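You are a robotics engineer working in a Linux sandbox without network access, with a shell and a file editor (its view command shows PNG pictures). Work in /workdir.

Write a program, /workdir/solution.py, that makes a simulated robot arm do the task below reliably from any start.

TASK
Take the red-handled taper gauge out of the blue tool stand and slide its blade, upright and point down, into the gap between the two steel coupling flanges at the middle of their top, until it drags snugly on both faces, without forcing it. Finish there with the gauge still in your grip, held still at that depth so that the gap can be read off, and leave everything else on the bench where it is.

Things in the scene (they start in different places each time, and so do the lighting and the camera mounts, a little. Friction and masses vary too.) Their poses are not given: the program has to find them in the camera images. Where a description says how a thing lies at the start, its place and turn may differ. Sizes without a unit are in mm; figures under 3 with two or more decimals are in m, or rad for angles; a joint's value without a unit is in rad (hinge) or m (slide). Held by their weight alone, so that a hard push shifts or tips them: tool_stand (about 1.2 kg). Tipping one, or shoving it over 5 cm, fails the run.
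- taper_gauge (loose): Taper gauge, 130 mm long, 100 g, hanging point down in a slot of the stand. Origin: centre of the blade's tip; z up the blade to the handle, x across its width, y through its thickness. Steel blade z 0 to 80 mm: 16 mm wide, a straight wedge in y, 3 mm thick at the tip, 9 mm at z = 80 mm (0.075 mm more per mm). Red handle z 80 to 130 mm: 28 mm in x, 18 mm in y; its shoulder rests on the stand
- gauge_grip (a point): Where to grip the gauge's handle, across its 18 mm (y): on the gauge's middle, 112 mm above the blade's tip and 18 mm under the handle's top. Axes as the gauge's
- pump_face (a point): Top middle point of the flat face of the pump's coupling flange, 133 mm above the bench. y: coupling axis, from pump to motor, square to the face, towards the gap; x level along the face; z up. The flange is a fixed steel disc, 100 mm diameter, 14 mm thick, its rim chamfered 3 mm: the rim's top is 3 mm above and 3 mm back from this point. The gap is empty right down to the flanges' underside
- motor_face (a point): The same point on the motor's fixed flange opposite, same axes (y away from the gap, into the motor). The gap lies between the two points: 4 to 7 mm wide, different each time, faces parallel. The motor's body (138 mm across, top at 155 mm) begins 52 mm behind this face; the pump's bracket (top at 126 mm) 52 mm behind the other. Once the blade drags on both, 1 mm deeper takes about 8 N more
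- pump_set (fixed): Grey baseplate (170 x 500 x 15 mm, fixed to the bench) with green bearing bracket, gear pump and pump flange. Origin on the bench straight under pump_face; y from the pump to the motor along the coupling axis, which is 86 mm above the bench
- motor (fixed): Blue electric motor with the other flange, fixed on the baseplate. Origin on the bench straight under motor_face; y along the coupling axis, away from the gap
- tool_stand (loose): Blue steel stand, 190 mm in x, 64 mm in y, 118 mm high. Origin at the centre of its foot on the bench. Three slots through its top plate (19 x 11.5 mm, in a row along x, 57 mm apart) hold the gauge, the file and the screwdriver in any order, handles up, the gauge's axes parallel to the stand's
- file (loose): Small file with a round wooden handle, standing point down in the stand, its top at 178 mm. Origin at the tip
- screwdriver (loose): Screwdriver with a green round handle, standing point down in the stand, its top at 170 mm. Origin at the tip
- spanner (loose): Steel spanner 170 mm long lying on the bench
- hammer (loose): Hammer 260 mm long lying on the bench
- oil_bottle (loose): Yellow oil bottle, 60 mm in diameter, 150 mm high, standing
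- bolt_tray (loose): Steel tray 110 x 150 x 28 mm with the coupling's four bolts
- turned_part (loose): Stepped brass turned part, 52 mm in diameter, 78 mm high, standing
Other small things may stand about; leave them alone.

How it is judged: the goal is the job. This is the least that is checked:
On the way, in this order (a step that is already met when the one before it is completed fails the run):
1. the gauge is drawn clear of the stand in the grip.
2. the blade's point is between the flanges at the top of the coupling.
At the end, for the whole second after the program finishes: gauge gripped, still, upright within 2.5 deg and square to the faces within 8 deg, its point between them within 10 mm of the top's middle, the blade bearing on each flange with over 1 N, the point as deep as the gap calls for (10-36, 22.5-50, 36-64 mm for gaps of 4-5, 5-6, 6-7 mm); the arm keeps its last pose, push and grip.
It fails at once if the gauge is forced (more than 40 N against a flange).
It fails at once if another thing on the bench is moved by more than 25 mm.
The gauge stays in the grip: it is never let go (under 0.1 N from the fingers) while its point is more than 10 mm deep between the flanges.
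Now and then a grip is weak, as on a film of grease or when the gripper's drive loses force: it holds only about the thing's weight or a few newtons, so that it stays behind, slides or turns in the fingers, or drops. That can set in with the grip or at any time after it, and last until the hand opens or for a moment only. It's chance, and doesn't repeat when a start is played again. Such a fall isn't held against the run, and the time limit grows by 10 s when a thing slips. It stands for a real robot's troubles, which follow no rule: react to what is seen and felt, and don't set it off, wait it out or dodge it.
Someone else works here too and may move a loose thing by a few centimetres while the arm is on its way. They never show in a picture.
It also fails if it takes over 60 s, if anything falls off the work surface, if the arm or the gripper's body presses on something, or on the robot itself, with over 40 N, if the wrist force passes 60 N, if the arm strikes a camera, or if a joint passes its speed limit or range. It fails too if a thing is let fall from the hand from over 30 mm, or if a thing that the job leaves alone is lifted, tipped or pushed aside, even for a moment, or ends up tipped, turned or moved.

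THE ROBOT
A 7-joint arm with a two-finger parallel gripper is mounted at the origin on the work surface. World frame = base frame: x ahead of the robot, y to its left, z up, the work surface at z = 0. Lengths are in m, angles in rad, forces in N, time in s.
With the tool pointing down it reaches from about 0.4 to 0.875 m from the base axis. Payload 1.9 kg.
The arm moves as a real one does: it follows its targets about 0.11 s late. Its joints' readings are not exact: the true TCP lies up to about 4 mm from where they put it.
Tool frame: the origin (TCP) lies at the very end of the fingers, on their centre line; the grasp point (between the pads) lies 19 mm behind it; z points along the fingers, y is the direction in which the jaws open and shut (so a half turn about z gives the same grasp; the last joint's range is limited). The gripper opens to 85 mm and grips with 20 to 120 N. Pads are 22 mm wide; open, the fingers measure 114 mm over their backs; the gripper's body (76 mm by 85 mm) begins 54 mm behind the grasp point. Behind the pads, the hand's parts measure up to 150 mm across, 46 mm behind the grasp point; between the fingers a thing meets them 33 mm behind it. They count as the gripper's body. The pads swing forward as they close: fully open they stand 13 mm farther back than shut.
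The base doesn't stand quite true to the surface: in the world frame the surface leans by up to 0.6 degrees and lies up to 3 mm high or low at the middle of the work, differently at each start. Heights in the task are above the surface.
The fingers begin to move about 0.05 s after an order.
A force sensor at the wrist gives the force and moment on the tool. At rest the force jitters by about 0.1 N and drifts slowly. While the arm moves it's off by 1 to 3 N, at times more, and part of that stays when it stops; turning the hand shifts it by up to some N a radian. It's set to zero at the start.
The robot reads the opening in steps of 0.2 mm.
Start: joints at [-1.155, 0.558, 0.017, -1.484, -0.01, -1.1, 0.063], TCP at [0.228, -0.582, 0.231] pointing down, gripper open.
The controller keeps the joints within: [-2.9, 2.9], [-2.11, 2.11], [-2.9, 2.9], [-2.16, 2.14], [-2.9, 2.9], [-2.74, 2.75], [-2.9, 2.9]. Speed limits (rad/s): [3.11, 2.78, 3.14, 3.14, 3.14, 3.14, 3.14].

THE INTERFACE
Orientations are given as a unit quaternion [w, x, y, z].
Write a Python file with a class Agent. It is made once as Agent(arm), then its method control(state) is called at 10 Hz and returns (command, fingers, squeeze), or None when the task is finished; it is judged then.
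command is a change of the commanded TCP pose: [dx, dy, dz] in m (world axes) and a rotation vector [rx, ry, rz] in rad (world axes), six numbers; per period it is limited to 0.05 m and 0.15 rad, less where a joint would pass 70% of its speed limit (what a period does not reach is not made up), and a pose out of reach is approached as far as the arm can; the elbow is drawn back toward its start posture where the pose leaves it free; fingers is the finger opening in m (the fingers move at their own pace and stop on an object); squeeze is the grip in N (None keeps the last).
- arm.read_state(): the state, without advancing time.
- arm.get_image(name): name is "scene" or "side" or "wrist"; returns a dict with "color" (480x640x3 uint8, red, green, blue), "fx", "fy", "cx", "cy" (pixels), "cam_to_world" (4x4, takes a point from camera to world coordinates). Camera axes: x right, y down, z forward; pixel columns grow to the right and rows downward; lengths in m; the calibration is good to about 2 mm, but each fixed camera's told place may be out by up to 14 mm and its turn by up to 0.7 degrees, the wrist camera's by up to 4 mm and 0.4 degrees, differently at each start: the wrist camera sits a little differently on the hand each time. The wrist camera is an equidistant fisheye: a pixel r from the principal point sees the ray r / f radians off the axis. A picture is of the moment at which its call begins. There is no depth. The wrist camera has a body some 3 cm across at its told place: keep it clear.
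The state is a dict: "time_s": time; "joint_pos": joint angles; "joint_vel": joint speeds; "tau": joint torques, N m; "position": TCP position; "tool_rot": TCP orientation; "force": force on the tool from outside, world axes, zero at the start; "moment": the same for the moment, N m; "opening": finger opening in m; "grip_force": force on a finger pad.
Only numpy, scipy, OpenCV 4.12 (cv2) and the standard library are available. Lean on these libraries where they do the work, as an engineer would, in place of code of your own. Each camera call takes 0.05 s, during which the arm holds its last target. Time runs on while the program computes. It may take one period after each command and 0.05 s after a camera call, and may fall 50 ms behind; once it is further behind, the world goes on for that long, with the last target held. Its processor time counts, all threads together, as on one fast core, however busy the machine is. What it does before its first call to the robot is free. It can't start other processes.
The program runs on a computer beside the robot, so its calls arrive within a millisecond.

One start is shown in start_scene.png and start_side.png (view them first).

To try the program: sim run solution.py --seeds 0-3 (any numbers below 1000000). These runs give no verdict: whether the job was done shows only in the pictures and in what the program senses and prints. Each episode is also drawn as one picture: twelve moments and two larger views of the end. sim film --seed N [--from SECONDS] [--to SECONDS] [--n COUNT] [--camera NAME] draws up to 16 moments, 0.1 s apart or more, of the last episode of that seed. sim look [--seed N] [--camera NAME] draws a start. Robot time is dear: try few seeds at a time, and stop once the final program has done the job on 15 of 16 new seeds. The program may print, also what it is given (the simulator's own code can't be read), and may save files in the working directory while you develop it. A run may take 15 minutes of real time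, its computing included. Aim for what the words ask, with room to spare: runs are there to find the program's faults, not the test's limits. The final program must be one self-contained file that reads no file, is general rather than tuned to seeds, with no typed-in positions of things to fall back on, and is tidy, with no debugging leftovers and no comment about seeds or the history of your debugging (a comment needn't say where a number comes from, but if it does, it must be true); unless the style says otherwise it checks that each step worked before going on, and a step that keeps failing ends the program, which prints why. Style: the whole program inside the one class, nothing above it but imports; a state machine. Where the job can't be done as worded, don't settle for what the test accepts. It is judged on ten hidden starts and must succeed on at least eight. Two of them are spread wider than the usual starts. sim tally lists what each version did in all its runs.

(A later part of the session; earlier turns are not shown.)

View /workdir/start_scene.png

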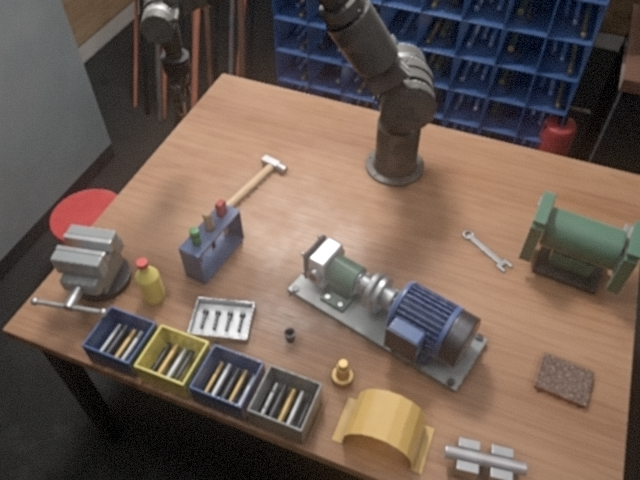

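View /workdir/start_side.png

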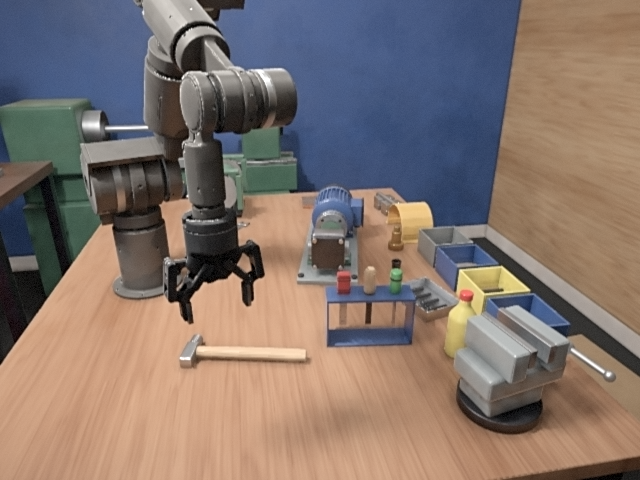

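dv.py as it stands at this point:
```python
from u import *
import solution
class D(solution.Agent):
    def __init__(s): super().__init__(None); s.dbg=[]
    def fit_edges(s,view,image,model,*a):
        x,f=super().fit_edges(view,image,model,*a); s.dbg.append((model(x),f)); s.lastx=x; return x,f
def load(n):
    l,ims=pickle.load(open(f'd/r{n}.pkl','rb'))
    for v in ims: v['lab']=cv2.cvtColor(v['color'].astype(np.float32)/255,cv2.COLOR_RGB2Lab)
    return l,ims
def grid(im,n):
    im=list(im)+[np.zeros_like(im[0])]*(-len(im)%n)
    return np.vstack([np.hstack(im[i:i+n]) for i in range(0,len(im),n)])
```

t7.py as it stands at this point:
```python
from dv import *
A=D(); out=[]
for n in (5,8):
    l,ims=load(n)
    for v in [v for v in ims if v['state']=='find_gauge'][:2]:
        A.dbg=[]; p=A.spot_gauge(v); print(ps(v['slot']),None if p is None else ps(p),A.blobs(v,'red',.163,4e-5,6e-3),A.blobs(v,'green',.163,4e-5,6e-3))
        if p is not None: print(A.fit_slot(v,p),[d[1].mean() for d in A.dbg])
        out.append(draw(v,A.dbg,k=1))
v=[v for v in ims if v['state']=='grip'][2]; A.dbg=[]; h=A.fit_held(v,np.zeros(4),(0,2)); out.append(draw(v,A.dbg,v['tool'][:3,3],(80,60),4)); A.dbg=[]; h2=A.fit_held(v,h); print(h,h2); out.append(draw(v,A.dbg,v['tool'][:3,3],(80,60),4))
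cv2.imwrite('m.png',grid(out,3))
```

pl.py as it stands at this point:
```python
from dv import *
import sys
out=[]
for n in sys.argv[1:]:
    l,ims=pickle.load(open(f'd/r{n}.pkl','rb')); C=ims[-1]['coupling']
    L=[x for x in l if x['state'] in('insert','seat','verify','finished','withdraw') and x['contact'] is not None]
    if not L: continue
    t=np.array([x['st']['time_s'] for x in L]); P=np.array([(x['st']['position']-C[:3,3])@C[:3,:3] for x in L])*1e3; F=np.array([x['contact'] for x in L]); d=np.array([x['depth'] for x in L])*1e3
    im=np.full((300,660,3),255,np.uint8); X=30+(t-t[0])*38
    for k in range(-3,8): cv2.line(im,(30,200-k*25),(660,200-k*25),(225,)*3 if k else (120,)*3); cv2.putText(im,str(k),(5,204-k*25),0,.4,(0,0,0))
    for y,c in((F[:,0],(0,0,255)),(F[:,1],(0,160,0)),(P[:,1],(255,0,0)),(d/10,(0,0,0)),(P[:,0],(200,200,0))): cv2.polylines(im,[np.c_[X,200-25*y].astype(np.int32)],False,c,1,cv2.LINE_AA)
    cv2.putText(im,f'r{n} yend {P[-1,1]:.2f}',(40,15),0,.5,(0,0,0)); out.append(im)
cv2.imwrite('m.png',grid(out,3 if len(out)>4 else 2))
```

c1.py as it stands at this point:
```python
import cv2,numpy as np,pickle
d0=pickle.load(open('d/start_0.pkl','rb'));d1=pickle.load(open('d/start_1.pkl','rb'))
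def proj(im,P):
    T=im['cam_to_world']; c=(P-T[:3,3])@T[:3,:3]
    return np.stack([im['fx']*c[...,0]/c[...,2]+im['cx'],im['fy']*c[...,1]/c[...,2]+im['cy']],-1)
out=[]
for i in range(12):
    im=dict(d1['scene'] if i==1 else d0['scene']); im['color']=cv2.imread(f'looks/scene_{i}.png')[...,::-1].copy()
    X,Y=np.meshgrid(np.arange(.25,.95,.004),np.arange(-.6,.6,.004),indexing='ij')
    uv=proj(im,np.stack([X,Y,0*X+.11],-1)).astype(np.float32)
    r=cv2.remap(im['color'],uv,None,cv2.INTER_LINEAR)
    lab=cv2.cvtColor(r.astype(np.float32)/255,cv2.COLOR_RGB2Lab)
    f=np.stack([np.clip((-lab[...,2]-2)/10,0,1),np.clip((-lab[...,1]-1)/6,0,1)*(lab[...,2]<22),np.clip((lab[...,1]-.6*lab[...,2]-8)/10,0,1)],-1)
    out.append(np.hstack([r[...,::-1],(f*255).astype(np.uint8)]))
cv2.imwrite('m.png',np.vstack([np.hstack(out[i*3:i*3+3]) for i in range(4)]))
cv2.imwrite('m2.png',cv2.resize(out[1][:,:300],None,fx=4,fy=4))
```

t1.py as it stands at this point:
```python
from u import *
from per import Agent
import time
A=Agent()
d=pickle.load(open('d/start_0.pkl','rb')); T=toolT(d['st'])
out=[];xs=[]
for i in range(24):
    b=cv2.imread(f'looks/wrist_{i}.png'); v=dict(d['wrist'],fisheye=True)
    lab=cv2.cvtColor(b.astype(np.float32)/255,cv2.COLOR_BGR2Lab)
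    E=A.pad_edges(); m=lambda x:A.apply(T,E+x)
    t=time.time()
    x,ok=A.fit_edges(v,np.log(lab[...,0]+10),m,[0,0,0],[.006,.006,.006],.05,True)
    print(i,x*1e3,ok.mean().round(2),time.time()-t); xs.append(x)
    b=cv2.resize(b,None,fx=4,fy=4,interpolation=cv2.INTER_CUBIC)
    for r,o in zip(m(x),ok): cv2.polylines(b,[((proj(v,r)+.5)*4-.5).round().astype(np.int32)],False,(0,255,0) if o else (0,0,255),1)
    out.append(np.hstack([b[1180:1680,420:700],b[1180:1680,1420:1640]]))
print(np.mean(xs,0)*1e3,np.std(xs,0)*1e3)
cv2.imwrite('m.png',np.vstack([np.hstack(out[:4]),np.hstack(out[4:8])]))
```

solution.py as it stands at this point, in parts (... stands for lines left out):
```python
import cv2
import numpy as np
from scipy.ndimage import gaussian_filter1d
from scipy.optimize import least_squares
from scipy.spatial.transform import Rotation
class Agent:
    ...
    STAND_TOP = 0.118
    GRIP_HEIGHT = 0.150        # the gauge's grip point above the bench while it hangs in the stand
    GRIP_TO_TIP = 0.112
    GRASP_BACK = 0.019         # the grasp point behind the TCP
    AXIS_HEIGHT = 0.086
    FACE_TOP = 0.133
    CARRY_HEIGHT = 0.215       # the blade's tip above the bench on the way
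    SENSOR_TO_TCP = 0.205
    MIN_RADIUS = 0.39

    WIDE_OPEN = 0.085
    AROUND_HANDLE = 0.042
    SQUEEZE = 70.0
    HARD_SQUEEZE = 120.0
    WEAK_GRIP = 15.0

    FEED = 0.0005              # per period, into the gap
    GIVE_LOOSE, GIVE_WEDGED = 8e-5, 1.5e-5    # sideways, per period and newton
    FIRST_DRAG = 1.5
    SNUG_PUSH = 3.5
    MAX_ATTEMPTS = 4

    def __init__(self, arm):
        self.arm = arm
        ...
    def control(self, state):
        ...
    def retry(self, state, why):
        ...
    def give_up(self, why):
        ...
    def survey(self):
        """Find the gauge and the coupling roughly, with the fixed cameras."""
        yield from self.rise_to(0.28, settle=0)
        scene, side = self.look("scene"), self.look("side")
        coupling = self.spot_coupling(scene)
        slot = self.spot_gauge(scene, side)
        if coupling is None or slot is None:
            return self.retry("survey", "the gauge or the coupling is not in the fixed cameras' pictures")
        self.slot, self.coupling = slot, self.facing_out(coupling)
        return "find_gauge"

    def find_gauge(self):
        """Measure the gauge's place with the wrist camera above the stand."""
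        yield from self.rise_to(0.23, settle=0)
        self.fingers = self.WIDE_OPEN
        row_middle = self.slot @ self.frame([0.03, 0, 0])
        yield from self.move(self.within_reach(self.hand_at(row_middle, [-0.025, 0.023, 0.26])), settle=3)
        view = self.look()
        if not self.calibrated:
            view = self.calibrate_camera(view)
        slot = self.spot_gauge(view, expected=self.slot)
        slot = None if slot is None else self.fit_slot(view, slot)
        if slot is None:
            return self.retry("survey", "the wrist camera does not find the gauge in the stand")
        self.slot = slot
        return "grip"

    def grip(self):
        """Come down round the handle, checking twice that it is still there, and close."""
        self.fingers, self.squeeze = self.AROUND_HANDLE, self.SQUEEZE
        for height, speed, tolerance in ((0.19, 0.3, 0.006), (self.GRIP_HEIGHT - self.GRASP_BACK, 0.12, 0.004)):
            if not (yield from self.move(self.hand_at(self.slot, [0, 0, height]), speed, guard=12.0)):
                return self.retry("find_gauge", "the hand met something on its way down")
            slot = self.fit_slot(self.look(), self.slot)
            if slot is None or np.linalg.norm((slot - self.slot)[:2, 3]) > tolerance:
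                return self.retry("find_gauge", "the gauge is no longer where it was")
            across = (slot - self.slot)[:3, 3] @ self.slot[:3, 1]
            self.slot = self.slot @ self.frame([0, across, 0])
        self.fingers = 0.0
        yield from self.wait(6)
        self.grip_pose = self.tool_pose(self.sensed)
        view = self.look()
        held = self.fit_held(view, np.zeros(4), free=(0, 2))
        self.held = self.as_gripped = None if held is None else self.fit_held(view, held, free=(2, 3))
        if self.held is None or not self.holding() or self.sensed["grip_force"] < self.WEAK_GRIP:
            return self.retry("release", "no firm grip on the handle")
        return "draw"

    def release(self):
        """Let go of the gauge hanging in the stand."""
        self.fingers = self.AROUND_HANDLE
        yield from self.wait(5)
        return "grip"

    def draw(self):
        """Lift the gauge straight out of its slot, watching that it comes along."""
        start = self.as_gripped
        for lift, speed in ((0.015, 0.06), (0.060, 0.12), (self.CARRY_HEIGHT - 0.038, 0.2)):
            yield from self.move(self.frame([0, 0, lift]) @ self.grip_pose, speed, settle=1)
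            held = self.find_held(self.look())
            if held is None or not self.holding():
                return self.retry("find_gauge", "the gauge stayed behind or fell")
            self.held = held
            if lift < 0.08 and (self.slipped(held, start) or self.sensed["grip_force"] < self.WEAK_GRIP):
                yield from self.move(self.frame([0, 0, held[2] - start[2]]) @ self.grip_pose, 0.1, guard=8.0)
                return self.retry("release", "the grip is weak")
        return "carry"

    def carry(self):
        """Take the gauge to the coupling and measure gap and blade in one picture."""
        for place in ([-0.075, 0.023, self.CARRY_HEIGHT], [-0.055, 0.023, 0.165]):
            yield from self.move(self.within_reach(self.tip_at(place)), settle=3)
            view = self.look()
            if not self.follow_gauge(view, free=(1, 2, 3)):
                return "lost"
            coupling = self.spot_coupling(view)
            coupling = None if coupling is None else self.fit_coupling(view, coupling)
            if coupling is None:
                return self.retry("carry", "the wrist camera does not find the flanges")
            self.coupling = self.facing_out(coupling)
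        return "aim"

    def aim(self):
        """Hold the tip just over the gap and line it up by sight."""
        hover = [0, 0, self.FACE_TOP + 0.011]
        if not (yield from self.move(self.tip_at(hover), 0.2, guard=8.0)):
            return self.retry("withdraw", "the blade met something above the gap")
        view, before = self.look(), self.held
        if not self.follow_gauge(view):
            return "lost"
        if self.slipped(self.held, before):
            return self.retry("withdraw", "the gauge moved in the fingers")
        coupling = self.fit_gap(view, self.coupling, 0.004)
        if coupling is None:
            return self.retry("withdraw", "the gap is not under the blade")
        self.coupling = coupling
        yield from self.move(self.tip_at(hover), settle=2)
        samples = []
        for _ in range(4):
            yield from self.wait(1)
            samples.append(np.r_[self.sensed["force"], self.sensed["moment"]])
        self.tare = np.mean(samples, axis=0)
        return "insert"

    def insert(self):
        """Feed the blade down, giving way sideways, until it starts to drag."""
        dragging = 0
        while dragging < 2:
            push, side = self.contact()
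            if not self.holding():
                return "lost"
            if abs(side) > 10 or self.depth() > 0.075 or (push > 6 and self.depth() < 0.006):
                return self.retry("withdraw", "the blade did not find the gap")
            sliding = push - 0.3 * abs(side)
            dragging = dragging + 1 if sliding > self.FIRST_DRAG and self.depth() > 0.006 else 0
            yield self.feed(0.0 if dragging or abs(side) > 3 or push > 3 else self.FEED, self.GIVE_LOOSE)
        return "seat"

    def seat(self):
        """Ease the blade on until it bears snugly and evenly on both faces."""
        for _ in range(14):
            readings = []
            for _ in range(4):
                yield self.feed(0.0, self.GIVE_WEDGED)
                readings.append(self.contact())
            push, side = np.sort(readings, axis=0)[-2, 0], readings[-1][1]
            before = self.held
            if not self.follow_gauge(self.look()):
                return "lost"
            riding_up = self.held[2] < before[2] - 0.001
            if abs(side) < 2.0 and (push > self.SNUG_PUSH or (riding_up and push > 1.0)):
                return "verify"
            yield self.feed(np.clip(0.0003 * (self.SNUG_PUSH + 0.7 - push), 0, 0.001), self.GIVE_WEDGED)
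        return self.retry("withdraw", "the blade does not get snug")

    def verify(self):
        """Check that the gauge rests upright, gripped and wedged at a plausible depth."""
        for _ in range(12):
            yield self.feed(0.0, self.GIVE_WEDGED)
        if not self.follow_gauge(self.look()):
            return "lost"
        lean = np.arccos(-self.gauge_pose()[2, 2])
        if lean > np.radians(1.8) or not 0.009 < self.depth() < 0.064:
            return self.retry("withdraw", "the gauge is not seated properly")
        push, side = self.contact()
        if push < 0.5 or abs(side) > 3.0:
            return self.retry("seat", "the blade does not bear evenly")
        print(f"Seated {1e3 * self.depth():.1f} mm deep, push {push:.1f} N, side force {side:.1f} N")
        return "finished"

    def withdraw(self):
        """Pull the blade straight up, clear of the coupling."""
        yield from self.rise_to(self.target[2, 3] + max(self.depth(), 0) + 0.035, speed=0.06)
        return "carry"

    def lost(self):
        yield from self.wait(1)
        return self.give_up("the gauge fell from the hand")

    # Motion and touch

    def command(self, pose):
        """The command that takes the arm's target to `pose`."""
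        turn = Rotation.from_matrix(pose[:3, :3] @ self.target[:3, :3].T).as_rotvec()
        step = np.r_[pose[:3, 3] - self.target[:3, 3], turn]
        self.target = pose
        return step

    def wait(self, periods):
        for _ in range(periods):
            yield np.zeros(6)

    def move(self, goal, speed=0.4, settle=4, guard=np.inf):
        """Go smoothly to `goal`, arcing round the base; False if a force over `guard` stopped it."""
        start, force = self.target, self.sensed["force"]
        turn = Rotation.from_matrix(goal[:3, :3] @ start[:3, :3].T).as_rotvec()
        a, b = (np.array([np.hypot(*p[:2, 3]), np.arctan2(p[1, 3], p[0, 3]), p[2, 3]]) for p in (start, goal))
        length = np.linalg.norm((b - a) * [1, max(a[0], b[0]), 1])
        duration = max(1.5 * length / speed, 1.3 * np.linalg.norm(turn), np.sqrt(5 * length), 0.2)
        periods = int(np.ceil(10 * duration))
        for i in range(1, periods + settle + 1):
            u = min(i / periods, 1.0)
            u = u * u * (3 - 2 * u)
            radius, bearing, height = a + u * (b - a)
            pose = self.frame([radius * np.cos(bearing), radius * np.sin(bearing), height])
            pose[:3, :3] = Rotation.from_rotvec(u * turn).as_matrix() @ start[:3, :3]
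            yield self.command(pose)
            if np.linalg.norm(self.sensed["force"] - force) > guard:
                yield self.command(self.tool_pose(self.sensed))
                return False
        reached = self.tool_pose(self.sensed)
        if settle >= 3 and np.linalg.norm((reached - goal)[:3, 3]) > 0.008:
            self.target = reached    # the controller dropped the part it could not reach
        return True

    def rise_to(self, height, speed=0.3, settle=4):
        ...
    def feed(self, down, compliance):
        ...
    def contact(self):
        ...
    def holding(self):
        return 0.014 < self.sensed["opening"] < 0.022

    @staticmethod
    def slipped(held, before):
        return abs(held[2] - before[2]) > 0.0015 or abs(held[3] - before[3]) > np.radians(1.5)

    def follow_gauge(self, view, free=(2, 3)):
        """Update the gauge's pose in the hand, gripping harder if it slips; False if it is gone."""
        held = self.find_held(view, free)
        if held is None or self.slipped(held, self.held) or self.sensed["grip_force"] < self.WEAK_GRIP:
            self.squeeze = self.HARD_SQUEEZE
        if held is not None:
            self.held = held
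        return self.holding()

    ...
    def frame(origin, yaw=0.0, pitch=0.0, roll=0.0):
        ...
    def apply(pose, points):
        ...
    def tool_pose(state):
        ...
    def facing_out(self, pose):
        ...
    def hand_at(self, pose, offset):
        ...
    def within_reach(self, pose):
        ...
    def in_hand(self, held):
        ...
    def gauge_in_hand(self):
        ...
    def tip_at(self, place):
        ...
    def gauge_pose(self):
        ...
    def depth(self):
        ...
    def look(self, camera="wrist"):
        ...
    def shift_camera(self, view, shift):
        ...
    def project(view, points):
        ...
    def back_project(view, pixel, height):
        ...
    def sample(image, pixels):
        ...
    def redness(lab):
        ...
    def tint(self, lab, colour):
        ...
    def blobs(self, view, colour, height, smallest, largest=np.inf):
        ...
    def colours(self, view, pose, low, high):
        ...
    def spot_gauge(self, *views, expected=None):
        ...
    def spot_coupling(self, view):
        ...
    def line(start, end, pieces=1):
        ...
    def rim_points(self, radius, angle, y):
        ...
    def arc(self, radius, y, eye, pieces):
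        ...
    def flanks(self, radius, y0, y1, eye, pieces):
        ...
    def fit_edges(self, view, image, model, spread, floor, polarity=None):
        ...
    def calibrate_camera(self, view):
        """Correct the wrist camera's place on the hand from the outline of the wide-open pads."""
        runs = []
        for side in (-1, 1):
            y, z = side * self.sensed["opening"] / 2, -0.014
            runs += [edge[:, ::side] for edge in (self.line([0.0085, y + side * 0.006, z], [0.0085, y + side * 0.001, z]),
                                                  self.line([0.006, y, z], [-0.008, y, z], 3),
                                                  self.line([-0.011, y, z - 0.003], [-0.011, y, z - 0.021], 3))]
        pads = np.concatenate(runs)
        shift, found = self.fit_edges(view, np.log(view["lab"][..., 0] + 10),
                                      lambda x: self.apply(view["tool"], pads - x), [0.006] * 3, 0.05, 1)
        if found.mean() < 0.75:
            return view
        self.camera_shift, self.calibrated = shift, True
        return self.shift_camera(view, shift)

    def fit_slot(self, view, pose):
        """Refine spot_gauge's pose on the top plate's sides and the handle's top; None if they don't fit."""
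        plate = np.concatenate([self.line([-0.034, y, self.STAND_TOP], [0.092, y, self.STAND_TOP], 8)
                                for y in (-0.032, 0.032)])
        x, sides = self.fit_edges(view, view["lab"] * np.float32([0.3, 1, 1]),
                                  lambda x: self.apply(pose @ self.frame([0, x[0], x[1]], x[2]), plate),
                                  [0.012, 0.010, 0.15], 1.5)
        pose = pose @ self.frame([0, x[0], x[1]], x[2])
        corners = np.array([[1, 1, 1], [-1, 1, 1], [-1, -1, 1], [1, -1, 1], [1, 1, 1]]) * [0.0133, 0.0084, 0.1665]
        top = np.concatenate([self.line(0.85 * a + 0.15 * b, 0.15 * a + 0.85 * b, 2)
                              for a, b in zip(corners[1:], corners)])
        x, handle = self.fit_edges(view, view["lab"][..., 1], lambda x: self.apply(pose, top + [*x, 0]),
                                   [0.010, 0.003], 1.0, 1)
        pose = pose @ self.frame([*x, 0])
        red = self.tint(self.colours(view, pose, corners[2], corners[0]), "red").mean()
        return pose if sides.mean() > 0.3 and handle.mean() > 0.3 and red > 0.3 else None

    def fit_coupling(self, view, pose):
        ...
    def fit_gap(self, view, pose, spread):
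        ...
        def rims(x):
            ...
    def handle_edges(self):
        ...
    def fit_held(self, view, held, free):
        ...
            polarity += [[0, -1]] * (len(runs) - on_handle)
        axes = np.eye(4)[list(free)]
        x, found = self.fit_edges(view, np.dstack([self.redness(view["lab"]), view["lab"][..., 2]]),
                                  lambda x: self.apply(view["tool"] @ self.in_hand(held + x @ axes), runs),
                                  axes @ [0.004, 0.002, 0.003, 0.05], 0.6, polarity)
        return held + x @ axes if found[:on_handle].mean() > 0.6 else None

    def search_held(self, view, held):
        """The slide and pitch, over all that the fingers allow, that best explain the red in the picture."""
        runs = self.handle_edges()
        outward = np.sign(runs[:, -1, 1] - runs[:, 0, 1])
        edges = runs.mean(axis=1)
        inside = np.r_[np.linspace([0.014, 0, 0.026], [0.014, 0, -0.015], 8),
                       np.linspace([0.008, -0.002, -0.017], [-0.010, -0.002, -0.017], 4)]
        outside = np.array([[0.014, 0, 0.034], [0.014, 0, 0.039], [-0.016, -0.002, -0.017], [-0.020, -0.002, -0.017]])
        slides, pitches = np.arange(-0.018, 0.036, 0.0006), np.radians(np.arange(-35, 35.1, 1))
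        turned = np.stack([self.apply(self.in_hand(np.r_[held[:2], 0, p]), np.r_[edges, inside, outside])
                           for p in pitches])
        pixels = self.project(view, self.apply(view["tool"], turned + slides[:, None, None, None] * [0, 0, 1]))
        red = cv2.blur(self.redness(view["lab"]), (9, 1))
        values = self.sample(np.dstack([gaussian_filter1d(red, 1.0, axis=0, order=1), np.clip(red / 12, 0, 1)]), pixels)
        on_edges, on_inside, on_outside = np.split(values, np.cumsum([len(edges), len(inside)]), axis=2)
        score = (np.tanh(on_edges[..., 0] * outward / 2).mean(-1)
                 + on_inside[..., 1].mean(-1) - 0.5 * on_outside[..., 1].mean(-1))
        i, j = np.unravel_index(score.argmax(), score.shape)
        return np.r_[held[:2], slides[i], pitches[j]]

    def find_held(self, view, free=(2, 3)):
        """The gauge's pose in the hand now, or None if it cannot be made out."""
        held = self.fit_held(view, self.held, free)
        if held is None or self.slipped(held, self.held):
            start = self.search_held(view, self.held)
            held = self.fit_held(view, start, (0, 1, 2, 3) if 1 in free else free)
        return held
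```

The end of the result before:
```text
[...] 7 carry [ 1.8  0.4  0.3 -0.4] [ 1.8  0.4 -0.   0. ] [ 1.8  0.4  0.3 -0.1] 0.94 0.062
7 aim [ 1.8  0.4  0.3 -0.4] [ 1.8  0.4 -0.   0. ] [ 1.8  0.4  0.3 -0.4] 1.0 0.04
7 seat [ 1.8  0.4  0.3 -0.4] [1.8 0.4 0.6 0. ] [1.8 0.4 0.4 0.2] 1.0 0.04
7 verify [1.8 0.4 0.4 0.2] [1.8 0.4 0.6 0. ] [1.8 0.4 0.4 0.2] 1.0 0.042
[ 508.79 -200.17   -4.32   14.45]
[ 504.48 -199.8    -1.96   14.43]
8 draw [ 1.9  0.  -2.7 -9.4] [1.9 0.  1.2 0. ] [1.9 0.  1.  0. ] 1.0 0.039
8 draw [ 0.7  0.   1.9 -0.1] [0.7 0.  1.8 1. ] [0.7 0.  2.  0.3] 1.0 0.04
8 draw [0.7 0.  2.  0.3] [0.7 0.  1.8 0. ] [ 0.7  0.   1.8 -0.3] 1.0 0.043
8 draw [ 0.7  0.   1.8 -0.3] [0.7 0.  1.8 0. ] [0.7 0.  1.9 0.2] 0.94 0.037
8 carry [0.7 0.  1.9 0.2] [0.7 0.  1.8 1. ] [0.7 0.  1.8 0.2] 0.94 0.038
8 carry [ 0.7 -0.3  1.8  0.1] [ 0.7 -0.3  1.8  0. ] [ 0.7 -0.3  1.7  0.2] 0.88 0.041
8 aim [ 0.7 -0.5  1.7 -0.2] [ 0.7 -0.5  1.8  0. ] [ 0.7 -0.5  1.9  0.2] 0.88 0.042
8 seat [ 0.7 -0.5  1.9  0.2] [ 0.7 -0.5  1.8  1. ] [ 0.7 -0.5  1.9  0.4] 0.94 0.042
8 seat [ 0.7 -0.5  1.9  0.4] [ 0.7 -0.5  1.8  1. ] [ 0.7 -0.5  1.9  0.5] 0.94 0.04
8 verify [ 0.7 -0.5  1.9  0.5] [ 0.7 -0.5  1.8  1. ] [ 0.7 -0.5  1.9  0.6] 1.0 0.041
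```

```bash
cd /workdir; cat solution.py devtail.py > dev.py; sim run dev.py --seeds 4 | grep -v drawn; sim run dev.py --seeds 7-11 | grep -v drawn
```

```text
seed 4: ran (27.05 s)
  peaks (forces smoothed over 0.04 s; joint_speed as a share of its limit): {'wrist_N': 4.58, 'joint_speed': 0.35}
  printed:
      [0.0] survey  [] gf 0
      [0.5] find_gauge  [] gf 0
      [2.8] grip  [92, 100, 100] gf 0
      [5.8] draw [ 1.9  0.   0.1 -0.5] [100, 75, 81, 100, 100, 100] gf 68
      [8.1] carry [ 1.9  0.  -0.  -0.5] [100, 94, 88] gf 68
      [11.7] aim [ 1.9  0.6  0.1 -0.5] [96, 85, 69, 92, 82, 78] gf 68
        gap 3.7  corr 1.0
      [13.6] insert [ 1.9  0.6  0.3 -0. ] [88, 73] gf 68
      [22.5] seat [ 1.9  0.6  0.3 -0. ] [] gf 68
      [23.4] verify [1.9 0.6 0.4 0.2] [100, 82] gf 69
    Seated 32.4 mm deep, push 3.2 N, side force 0.5 N
      [24.7] finished [1.9 0.6 0.4 0.3] [94] gf 69
    /workdir/d/r9.pkl cam [-1.5 -0.6 -3.8] C [520. 152.   2.] min grip 68.1
1 run
seed 7: ran (18.9 s)
  peaks (forces smoothed over 0.04 s; joint_speed as a share of its limit): {'wrist_N': 1.32, 'joint_speed': 0.17}
  printed:
      [0.0] survey  [] gf 0
      [0.5] find_gauge  [] gf 0
      [2.6] grip  [64, 100, 100] gf 0
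    5.1 s: the gauge is no longer where it was; going to find_gauge
      [5.1] find_gauge  [87, 75, 62, 62] gf 0
      [6.8] grip  [57, 100, 100] gf 0
    9.2 s: the gauge is no longer where it was; going to find_gauge
      [9.2] find_gauge  [87, 75, 68, 75] gf 0
      [11.0] grip  [57, 100, 100] gf 0
    13.4 s: the gauge is no longer where it was; going to find_gauge
      [13.4] find_gauge  [93, 75, 62, 75] gf 0
      [15.2] grip  [57, 100, 100] gf 0
    Stopped in grip: the gauge is no longer where it was, 4 times
      [17.6] finished  [93, 75, 62, 75] gf 0
    /workdir/d/r10.pkl cam [0. 0. 0.] C [482. 119.   0.] min grip 999
seed 8: ran (27.7 s)
  peaks (forces smoothed over 0.04 s; joint_speed as a share of its limit): {'wrist_N': 6.91, 'joint_speed': 0.19}
  printed:
      [0.0] survey  [] gf 0
      [0.5] find_gauge  [] gf 0
      [2.9] grip  [100, 100, 100] gf 0
      [6.0] draw [2.2 0.  1.6 0.2] [81, 100, 62, 87, 94, 94] gf 68
      [8.3] carry [2.2 0.  2.  0.9] [88, 94, 88] gf 68
      [11.1] aim [ 2.2  0.4  1.7 -0.1] [92, 85, 80, 100, 77, 80] gf 68
        gap 4.0  corr 1.4
      [13.0] insert [2.2 0.4 1.8 0.1] [100, 64] gf 68
      [22.6] seat [2.2 0.4 1.8 0.1] [] gf 68
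      [24.1] verify [2.2 0.4 1.8 0.4] [100, 100, 100] gf 69
    Seated 36.4 mm deep, push 5.6 N, side force -2.5 N
      [25.4] finished [2.2 0.4 1.8 0.4] [100] gf 69
    /workdir/d/r12.pkl cam [-0.3  0.9 -0.1] C [512. 123.  -1.] min grip 68.2
seed 9: ran (30.9 s)
  peaks (forces smoothed over 0.04 s; joint_speed as a share of its limit): {'wrist_N': 6.92, 'joint_speed': 0.17}
  printed:
      [0.0] survey  [] gf 0
      [0.5] find_gauge  [] gf 0
      [2.6] grip  [64, 100, 100] gf 0
      [5.8] draw [ 1.9  0.   0.4 -0.3] [81, 100, 62, 75, 100, 100] gf 68
      [8.1] carry [1.9 0.  0.5 0.1] [100, 100, 88] gf 68
      [11.8] aim [1.9 2.  0.4 0. ] [92, 87, 69, 96, 87, 83] gf 68
        gap 6.1  corr 0.9
      [13.7] insert [ 1.9  2.   0.4 -0.1] [100, 57] gf 68
      [26.9] seat [ 1.9  2.   0.4 -0.1] [] gf 69
      [27.3] verify [1.9 2.  0.4 0.1] [100] gf 69
    Seated 53.4 mm deep, push 5.0 N, side force -0.4 N
      [28.6] finished [1.9 2.  0.5 0.3] [94] gf 69
    /workdir/d/r13.pkl cam [0. 0. 0.] C [509. 147.  -2.] min grip 68.3
seed 10: ran (24.75 s)
  peaks (forces smoothed over 0.04 s; joint_speed as a share of its limit): {'wrist_N': 6.0, 'joint_speed': 0.28}
  printed:
      [0.0] survey  [] gf 0
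      [0.5] find_gauge  [] gf 0
      [2.7] grip  [100, 100, 100] gf 0
      [5.8] draw [ 2.4  0.  -0.3 -0.3] [87, 75, 62, 75, 100, 100] gf 68
      [8.1] carry [ 2.4  0.  -0.2  0.1] [100, 100, 100] gf 68
      [11.3] aim [ 2.4  0.2 -0.5 -0.3] [100, 87, 69, 96, 75, 69] gf 68
        gap 3.1  corr 0.7
      [13.2] insert [ 2.4  0.2 -0.3 -0.2] [100, 64] gf 68
      [20.2] seat [ 2.4  0.2 -0.3 -0.2] [] gf 68
      [21.1] verify [ 2.4  0.2 -0.3  0. ] [100, 100] gf 69
    Seated 22.8 mm deep, push 2.7 N, side force 0.5 N
      [22.4] finished [ 2.4  0.2 -0.3  0.2] [100] gf 69
    /workdir/d/r11.pkl cam [ 1.4  2.  -2.2] C [502.  14.   2.] min grip 68.1
seed 11: ran (31.15 s)
  peaks (forces smoothed over 0.04 s; joint_speed as a share of its limit): {'wrist_N': 8.84, 'joint_speed': 0.2}
  printed:
      [0.0] survey  [] gf 0
      [0.5] find_gauge  [] gf 0
      [2.3] grip  [100, 100, 100] gf 0
      [5.3] draw [2.4 0.  0.4 0.5] [81, 75, 62, 62, 94, 94] gf 70
      [7.7] carry [2.4 0.  0.8 0.3] [94, 100, 88] gf 68
      [11.2] aim [2.4 0.8 0.5 0.1] [92, 87, 67, 96, 90, 85] gf 68
        gap 6.2  corr 0.8
      [13.1] insert [2.4 0.8 0.8 0.2] [100, 58] gf 68
      [26.6] seat [2.4 0.8 0.8 0.2] [] gf 68
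      [27.6] verify [2.4 0.8 0.7 0.3] [100, 100] gf 69
    Seated 55.1 mm deep, push 4.0 N, side force -0.8 N
      [28.8] finished [2.4 0.8 0.7 0.3] [100] gf 69
    /workdir/d/r14.pkl cam [ 2.2 -1.7 -2.4] C [610. 123.  -2.] min grip 68.1
5 run
```

```bash
cd /workdir; cat > t7.py <<'E'
from dv import *
A=D(); out=[]
for n in (10,13):
    l,ims=load(n); v=[v for v in ims if v['state']=='find_gauge'][0]; A.sensed=l[25]['st']; A.dbg=[]; A.calibrate_camera(v); print(A.lastx*1e3,A.sensed['opening'])
    out.append(draw(v,A.dbg,v['tool'][:3,3],(160,70),3))
l,ims=load(10)
for v in [v for v in ims if v['state']=='grip'][:2]:
    A.dbg=[]; print(ps(v['slot']),ps(A.fit_slot(v,v['slot']))); out.append(draw(v,A.dbg,v['slot'][:3,3]+[0,0,.16],(160,70),3))
cv2.imwrite('m2.png',grid(out,2))
E
python3 t7.py; python3 pl.py 9 11 12 13 14
```

View /workdir/m2.png

View /workdir/m.png

```text
[-2.709 -0.906  3.216] 0.08494
[-5.268 -5.268  6.575] 0.08494
[ 415.18 -279.12   -0.13  172.66] [ 418.39 -279.56    0.49  172.7 ]
[ 415.18 -279.14   -0.13  172.66] [ 420.09 -279.79   -0.88  172.52]
```

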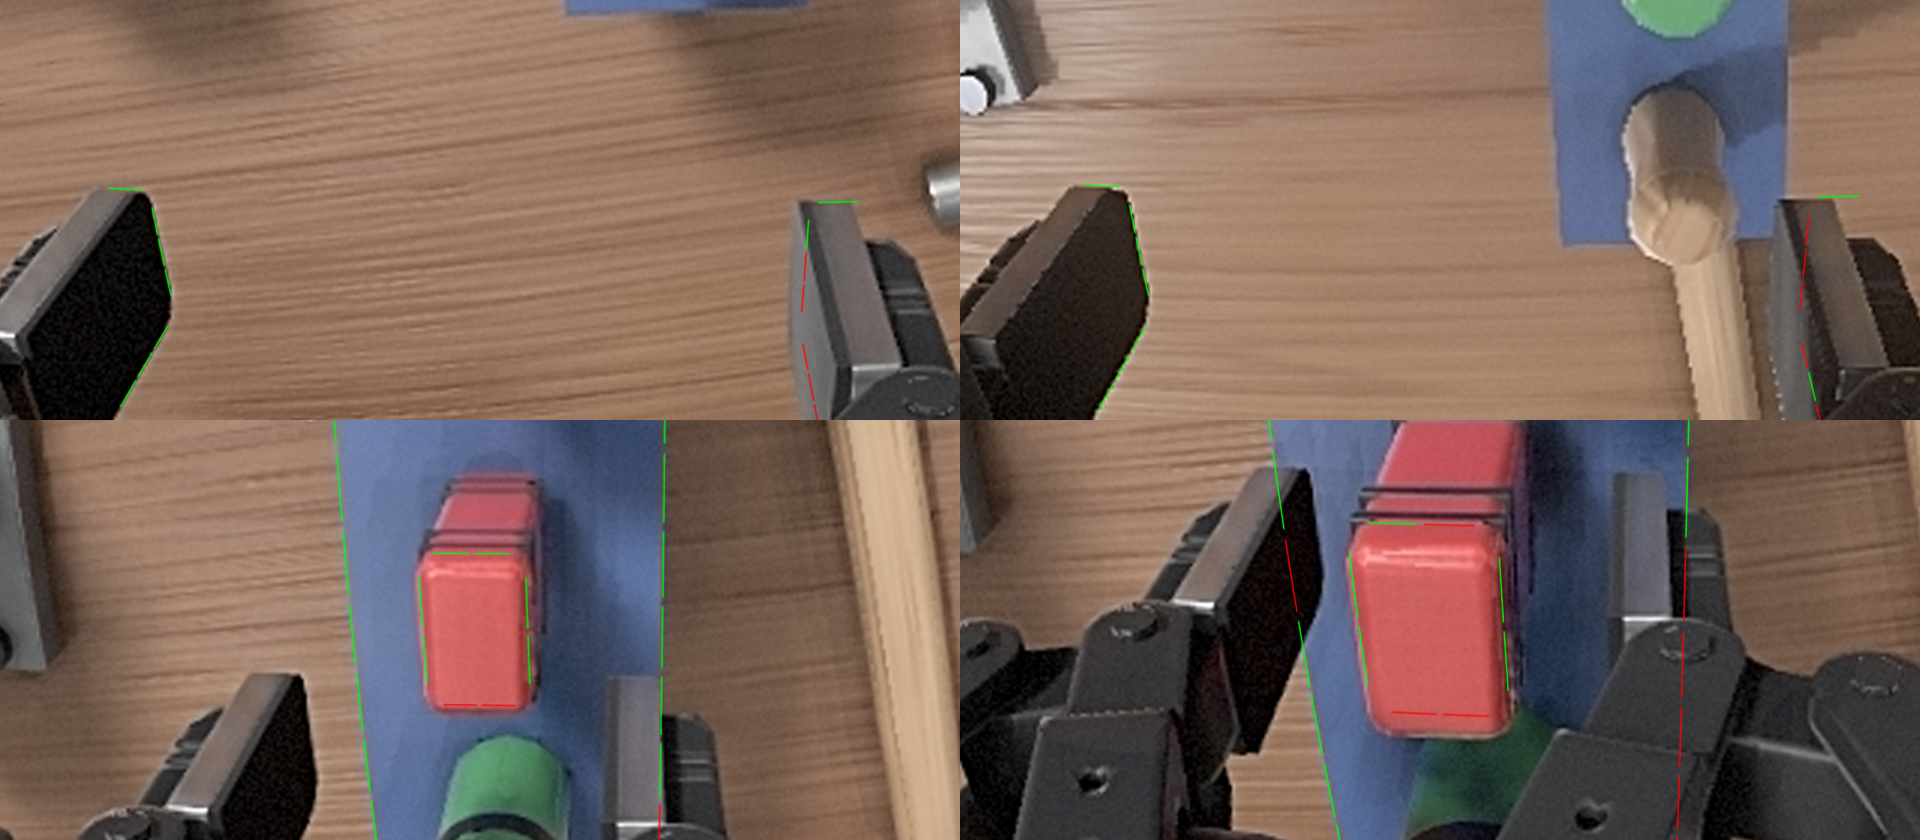

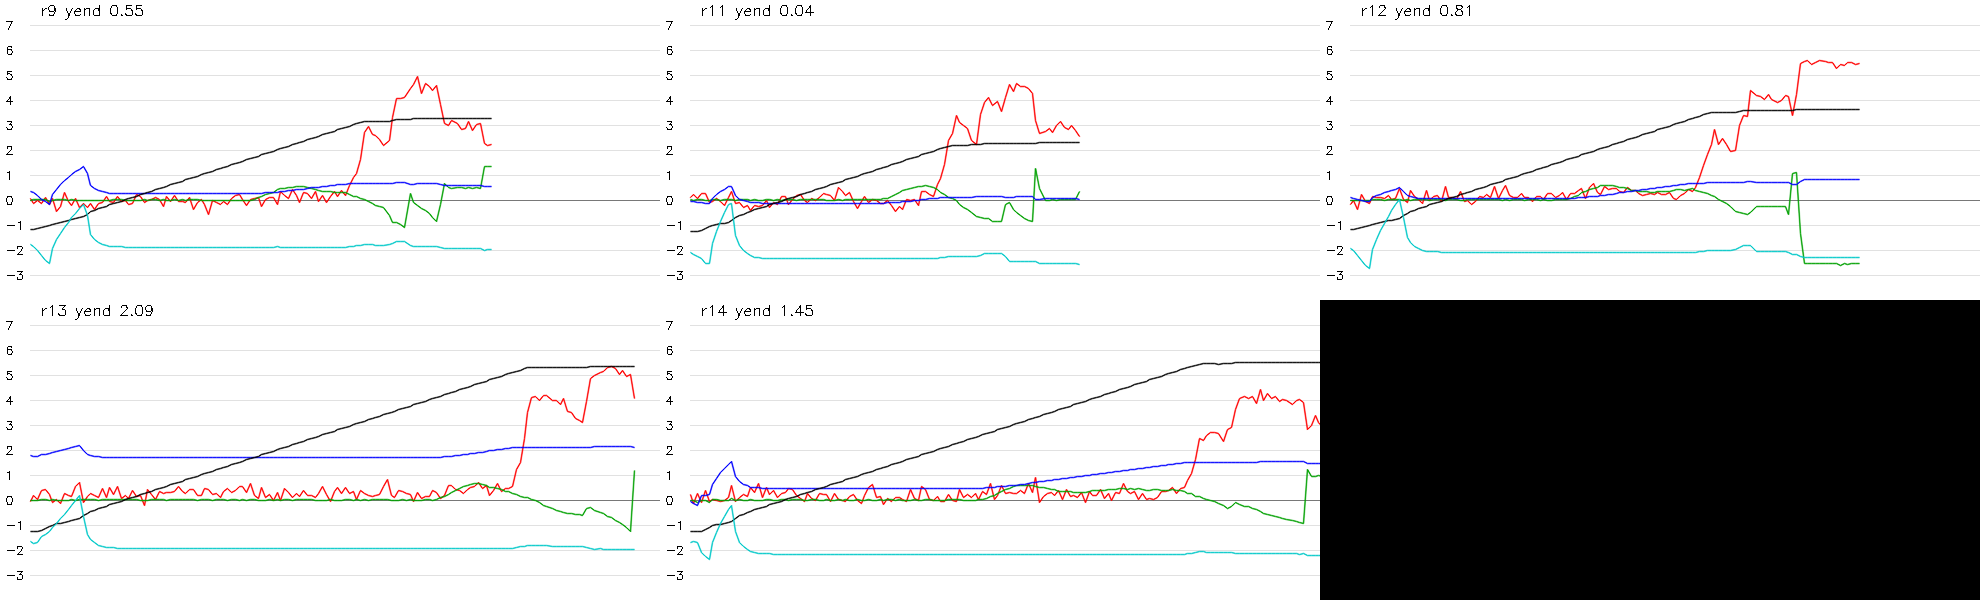

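```bash
cd /workdir; python3 - <<'E'
s=open('solution.py').read()
def rep(a,b):
    global s
    assert a in s, a
    s=s.replace(a,b)
def between(a,b,new):
    global s
    i=s.index(a); j=s.index(b,i); s=s[:i]+new+s[j:]
rep('''        shift, found = self.fit_edges(view, np.log(view["lab"][..., 0] + 10),
                                      lambda x''','''        lab = view["lab"]
        unlike_pad = np.log(lab[..., 0] + 10) + np.hypot(lab[..., 1], lab[..., 2]) / 25    # pads are dark or grey
        shift, found = self.fit_edges(view, unlike_pad,
                                      lambda x''')
rep("if found.mean() < 0.75:","if found.mean() < 0.85:")
between("        corners = np.array","        pose = pose @ self.frame([*x, 0])",'''        # The end of the top that faces the camera blends into the handle's side, so it is left out.
        eye = self.apply(np.linalg.inv(pose), view["cam_to_world"][:3, 3])
        top = np.concatenate([self.line([-0.010, 0.0084, 0.1665], [0.010, 0.0084, 0.1665], 2),
                              self.line([0.010, -0.0084, 0.1665], [-0.010, -0.0084, 0.1665], 2),
                              self.line([-0.0133, -0.006, 0.1665], [-0.0133, 0.006, 0.1665], 2)])
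        top = top if eye[0] > 0 else top * [-1, -1, 1]
        x, handle = self.fit_edges(view, self.redness(view["lab"]), lambda x: self.apply(pose, top + [*x, 0]),
                                   [0.010, 0.003], 1.0, 1)
''')
rep("self.colours(view, pose, corners[2], corners[0])","self.colours(view, pose, [-0.011, -0.006, 0.1665], [0.011, 0.006, 0.1665])")
rep('''        scene, side = self.look("scene"), self.look("side")
''','''        scene, side = self.look("scene"), self.look("side")
        self.calibrate_camera(self.look())
''')
rep('''        view = self.look()
        if not self.calibrated:
            view = self.calibrate_camera(view)
''','''        view = self.calibrate_camera(self.look())
''')
rep('''wide-open pads."""
''','''wide-open pads, once."""
        if self.calibrated or self.sensed["opening"] < self.WIDE_OPEN - 0.002:
            return view
''')
between("    def grip(self)","    def release",'''    def grip(self):
        """Come down round the handle, checking twice that it is still there, and close."""
        self.fingers, self.squeeze = self.AROUND_HANDLE, self.SQUEEZE
        for height, speed in ((0.19, 0.3), (self.GRIP_HEIGHT - self.GRASP_BACK, 0.12)):
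            if not (yield from self.move(self.hand_at(self.slot, [0, 0, height]), speed, guard=12.0)):
                return self.retry("find_gauge", "the hand met something on its way down")
            slot = self.fit_slot(self.look(), self.slot)
            if slot is None or np.linalg.norm((slot - self.slot)[:2, 3]) > 0.006:
                return self.retry("find_gauge", "the gauge is no longer where it was")
            self.slot = slot
        self.fingers = 0.0
        yield from self.wait(6)
        if not self.holding() or self.weak_grip():
            return self.retry("release", "no firm grip on the handle")
        self.grip_pose, self.held = self.tool_pose(self.sensed), np.zeros(4)
        view = self.look()
        for free in ((0, 2), (2, 3)):
            held = self.fit_held(view, self.held, free)
            self.held = self.held if held is None else held
        self.as_gripped = self.held
        return "draw"

''')
between("    def draw(self)","    def carry",'''    def draw(self):
        """Lift the gauge straight out of its slot; while its blade is in there, a bad grip is taken anew."""
        for lift, speed in ((0.015, 0.06), (0.060, 0.12), (0.177, 0.2)):
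            yield from self.move(self.frame([0, 0, lift]) @ self.grip_pose, speed, settle=1)
            if not self.follow_gauge(self.look()):
                return self.retry("find_gauge", "the gauge stayed behind or fell")
            if lift < 0.08 and (self.slipped(self.held, self.as_gripped) or self.weak_grip()):
                slide = self.held[2] - self.as_gripped[2]
                yield from self.move(self.frame([0, 0, slide + 0.002]) @ self.grip_pose, 0.06, settle=2, guard=6.0)
                return self.retry("release", "the grip is weak")
        return "carry"

''')
rep('''            if not self.follow_gauge(view, free=(1, 2, 3)):
                return "lost"
''','''            if not self.follow_gauge(view, blade_clear=True):
                return self.retry("find_gauge", "the gauge stayed behind or fell")
''')
between("    def insert(self)","    # Motion and touch",'''    def insert(self):
        """Feed the blade down, giving way sideways, until it starts to drag."""
        dragging = held_up = 0
        while dragging < 2:
            if not self.holding():
                return "retrieve"
            (push, side), depth = self.contact(), self.depth()
            entering = depth < 0.005
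            held_up = held_up + 1 if abs(side) > 2.5 or (entering and push > 2.0) else 0
            if held_up > 25 or abs(side) > 10 or (entering and push > 8) or depth > 0.085:
                return self.retry("withdraw", "the blade did not find the gap")
            excess = push - 0.2 * abs(side)
            dragging = dragging + 1 if excess > self.FIRST_DRAG and not entering else 0
            if abs(excess) < 0.8:
                self.tare[2] += 0.03 * excess    # follow the sensor's drift
            feed = self.ENTRY_FEED if -0.007 < depth < 0.003 else self.FEED
            yield self.feed(0.0 if dragging or held_up else feed, self.GIVE_LOOSE)
        return "seat"

    def seat(self):
        """Ease the blade on until it bears snugly and evenly on both faces."""
        highest = self.held[2]
        for _ in range(14):
            pushes = []
            for _ in range(4):
                yield self.feed(0.0, self.GIVE_WEDGED)
                pushes.append(self.contact()[0])
            if not self.follow_gauge(self.look()):
                return "retrieve"
            push, highest = sorted(pushes)[-2], max(highest, self.held[2])
            riding_up = self.held[2] < highest - 0.002    # a weak grip is giving all that it can
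            if push > self.SNUG_PUSH or (riding_up and push > 1.2):
                return "verify"
            yield self.feed(np.clip(0.0003 * (self.SNUG_PUSH + 0.7 - push), 0, 0.001), self.GIVE_WEDGED)
        return self.retry("withdraw", "the blade does not get snug")

    def verify(self):
        """Let the arm come to rest, then check grip, uprightness, place, depth and even bearing."""
        for period in range(40):
            yield self.feed(0.0, self.GIVE_WEDGED)
            if period >= 12 and abs(self.contact()[1]) < 2.0:
                break
        else:
            return self.retry("withdraw", "the blade bears on one face only")
        if not self.follow_gauge(self.look()):
            return "retrieve"
        gauge = np.linalg.inv(self.coupling) @ self.gauge_pose()
        if abs(gauge[0, 2]) > np.radians(1.5):
            return self.retry("straighten", "the gauge leans")
        if abs(self.apply(gauge, [0, 0, self.GRIP_TO_TIP])[0]) > 0.007 or not 0.008 < self.depth() < 0.066:
            return self.retry("withdraw", "the blade is wedged in the wrong place")
        push, side = self.contact()
        print(f"Seated {1e3 * self.depth():.1f} mm deep, push {push:.1f} N, side force {side:.1f} N")
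        return "finished"

    def straighten(self):
        """Swing the wedged gauge upright about the place where it bears."""
        gauge = np.linalg.inv(self.coupling) @ self.gauge_pose()
        pivot = self.coupling @ self.frame(self.apply(gauge, [0, 0, self.GRIP_TO_TIP - self.depth()]))
        swing = pivot @ self.frame([0, 0, 0], pitch=np.arcsin(gauge[0, 2])) @ np.linalg.inv(pivot)
        yield from self.move(swing @ self.target, 0.015, settle=2, guard=12.0)
        return "seat"

    def withdraw(self):
        """Pull the blade straight up, clear of the coupling."""
        yield from self.rise_to(self.sensed["position"][2] + max(self.depth(), 0) + 0.035, speed=0.08, settle=1)
        return "carry" if self.holding() else "retrieve"

    def retrieve(self):
        """Take hold again of a gauge that slid out of the fingers and stands in the gap."""
        self.fingers, self.squeeze = self.AROUND_HANDLE, self.SQUEEZE
        yield from self.wait(5)
        for _ in range(2):
            view = self.look()
            held = self.fit_held(view, self.search_held(view, self.as_gripped, 0.11), (2, 3))
            if held is None:
                return self.give_up("the gauge fell from the hand and is not standing in the gap")
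            gauge = view["tool"] @ self.in_hand(held)
            if not (yield from self.move(gauge @ np.linalg.inv(self.in_hand(self.as_gripped)), 0.08, guard=8.0)):
                return self.give_up("the hand met something on its way to the fallen gauge")
        self.fingers, self.held = 0.0, self.as_gripped
        yield from self.wait(6)
        self.follow_gauge(self.look())
        return self.retry("withdraw", "the gauge slid out of the fingers")

''')
rep('''        if not self.follow_gauge(view):
            return "lost"
''','''        if not self.follow_gauge(view):
            return "retrieve"
''')
between("    def follow_gauge","    # Poses",'''    def weak_grip(self):
        return self.sensed["grip_force"] < self.WEAK_GRIP

    def follow_gauge(self, view, blade_clear=False):
        """Update the gauge's pose in the hand, gripping harder if it slips; False if it is gone."""
        if not self.holding():
            return False
        held = self.fit_held(view, self.held, (2, 3))
        if held is None or self.slipped(held, self.held):
            held = self.fit_held(view, self.search_held(view, self.held, 0.036), (2, 3))
        if held is None or self.slipped(held, self.held) or self.weak_grip():
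            self.squeeze = self.HARD_SQUEEZE
        if held is not None and blade_clear:
            held = self.fit_held(view, held, (0, 1, 2, 3) if self.slipped(held, self.as_gripped) else (1, 2, 3))
        if held is not None:
            self.held = held
        return True

''')
s=s[:s.index("\n    def find_held")]
rep("def search_held(self, view, held):","def search_held(self, view, held, longest_slide):")
rep("The slide and pitch, over all that the fingers allow, that best explain the red in the picture.","The slide and pitch, searched widely, that best explain the red in the picture.")
rep("np.arange(-0.018, 0.036, 0.0006)","np.arange(-0.018, longest_slide, 0.0006)")
rep("    FEED = 0.0005              # per period, into the gap\n","    FEED, ENTRY_FEED = 0.0005, 0.0003         # down, per period\n")
open('solution.py','w').write(s)
E
cat > t9.py <<'E'
from dv import *
A=D()
d=pickle.load(open('d/start_0.pkl','rb')); A.sensed=d['st']; o=[]
for i in range(24):
    v=prep(dict(d['wrist'],color=cv2.imread(f'looks/wrist_{i}.png')[...,::-1].copy(),tool=toolT(d['st']))); A.dbg=[]; A.calibrated=False; A.calibrate_camera(v); o.append((i,(A.lastx*1e3).round(1).tolist(),float(A.dbg[0][1].mean().round(2))))
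print(o)
for n in range(5,15):
    l,ims=load(n); v=[v for v in ims if v['state']=='find_gauge'][0]; A.sensed=l[22]['st']; A.dbg=[]; A.calibrated=False; v=A.calibrate_camera(v); print(n,A.lastx*1e3,A.dbg[0][1].mean().round(2))
    p=A.fit_slot(v,A.spot_gauge(v,expected=v['slot']))
    for w in [w for w in ims if w['state']=='grip'][:2]:
        if n in(10,13): w=A.shift_camera(w,A.camera_shift)
        A.dbg=[]; q=A.fit_slot(w,p); print('    ',ps(np.linalg.inv(A.facing_out(p))@A.facing_out(q)),[float(d[1].mean().round(2)) for d in A.dbg])
E
python3 t9.py
```

```text
[(0, [1.1, -1.8, 1.0], 1.0), (1, [0.5, 2.1, 0.0], 1.0), (2, [1.9, -1.0, -1.1], 1.0), (3, [-1.5, -0.7, 1.4], 1.0), (4, [-1.6, -0.7, -4.0], 0.93), (5, [-3.9, -1.5, -2.4], 1.0), (6, [-1.1, -1.8, 2.4], 1.0), (7, [-0.8, 0.5, 0.4], 1.0), (8, [-0.3, 0.8, 0.2], 1.0), (9, [-1.0, -2.1, 0.2], 1.0), (10, [1.2, 1.9, -2.1], 1.0), (11, [2.2, -1.7, -1.9], 1.0), (12, [-2.5, -0.2, 1.9], 1.0), (13, [-1.0, -2.5, 0.9], 1.0), (14, [0.7, -1.4, 0.2], 1.0), (15, [-1.7, 3.2, 1.6], 1.0), (16, [1.0, 0.1, 1.3], 1.0), (17, [-3.7, 0.2, 1.7], 1.0), (18, [1.0, -1.1, 2.3], 1.0), (19, [-0.3, 1.5, -0.5], 1.0), (20, [-1.2, -0.7, 1.1], 1.0), (21, [-2.4, -0.7, 0.2], 1.0), (22, [0.6, -1.1, -2.0], 1.0), (23, [-0.3, -0.8, 2.6], 1.0)]
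5 [-1.511 -0.633 -3.759] 1.0
6 [-1.549 -0.741  1.308] 1.0
     [1.45 0.12 0.4  0.12] [0.75, 0.67]
     [ 1.61 -0.85 -0.39  0.06] [0.62, 0.5]
7 [-1.085 -1.769  2.399] 1.0
     [ 0.56  0.38 -0.67 -0.11] [0.75, 0.83]
     [ 1.   -0.17 -0.93 -0.01] [0.62, 0.5]
8 [-4.015 -1.523 -2.37 ] 1.0
     [ 1.41  1.21 -0.22  0.04] [1.0, 0.67]
     [ 1.39  0.47 -1.01 -0.08] [0.75, 0.83]
9 [-1.511 -0.633 -3.774] 0.93
     [ 0.92  0.43 -0.37 -0.07] [1.0, 0.67]
     [ 0.65 -0.14 -1.43 -0.09] [0.88, 0.67]
10 [-0.674  0.631  0.113] 1.0
     [ 2.38 -0.13  0.68  0.06] [0.88, 0.83]
     [ 2.88 -0.35 -0.36 -0.01] [0.62, 0.67]
11 [ 1.377  1.945 -2.188] 1.0
     [ 1.4   0.08  0.44 -0.05] [0.81, 0.33]
     [ 0.84  0.52 -1.04 -0.22] [0.62, 0.67]
12 [-0.32   0.872 -0.088] 1.0
     [ 0.88  1.56 -0.26 -0.02] [0.81, 0.67]
     [ 1.73 -0.16 -1.78 -0.31] [0.62, 0.33]
13 [-1.371 -2.38   0.393] 1.0
     [ 0.96 -0.02 -0.85 -0.14] [0.75, 0.67]
     [ 0.9   0.04 -1.06 -0.06] [0.62, 0.67]
14 [ 2.158 -1.656 -2.413] 1.0
     [ 1.31  1.95 -0.65 -0.02] [0.81, 0.67]
     [ 1.88  2.07 -1.66 -0.1 ] [0.62, 0.5]
```

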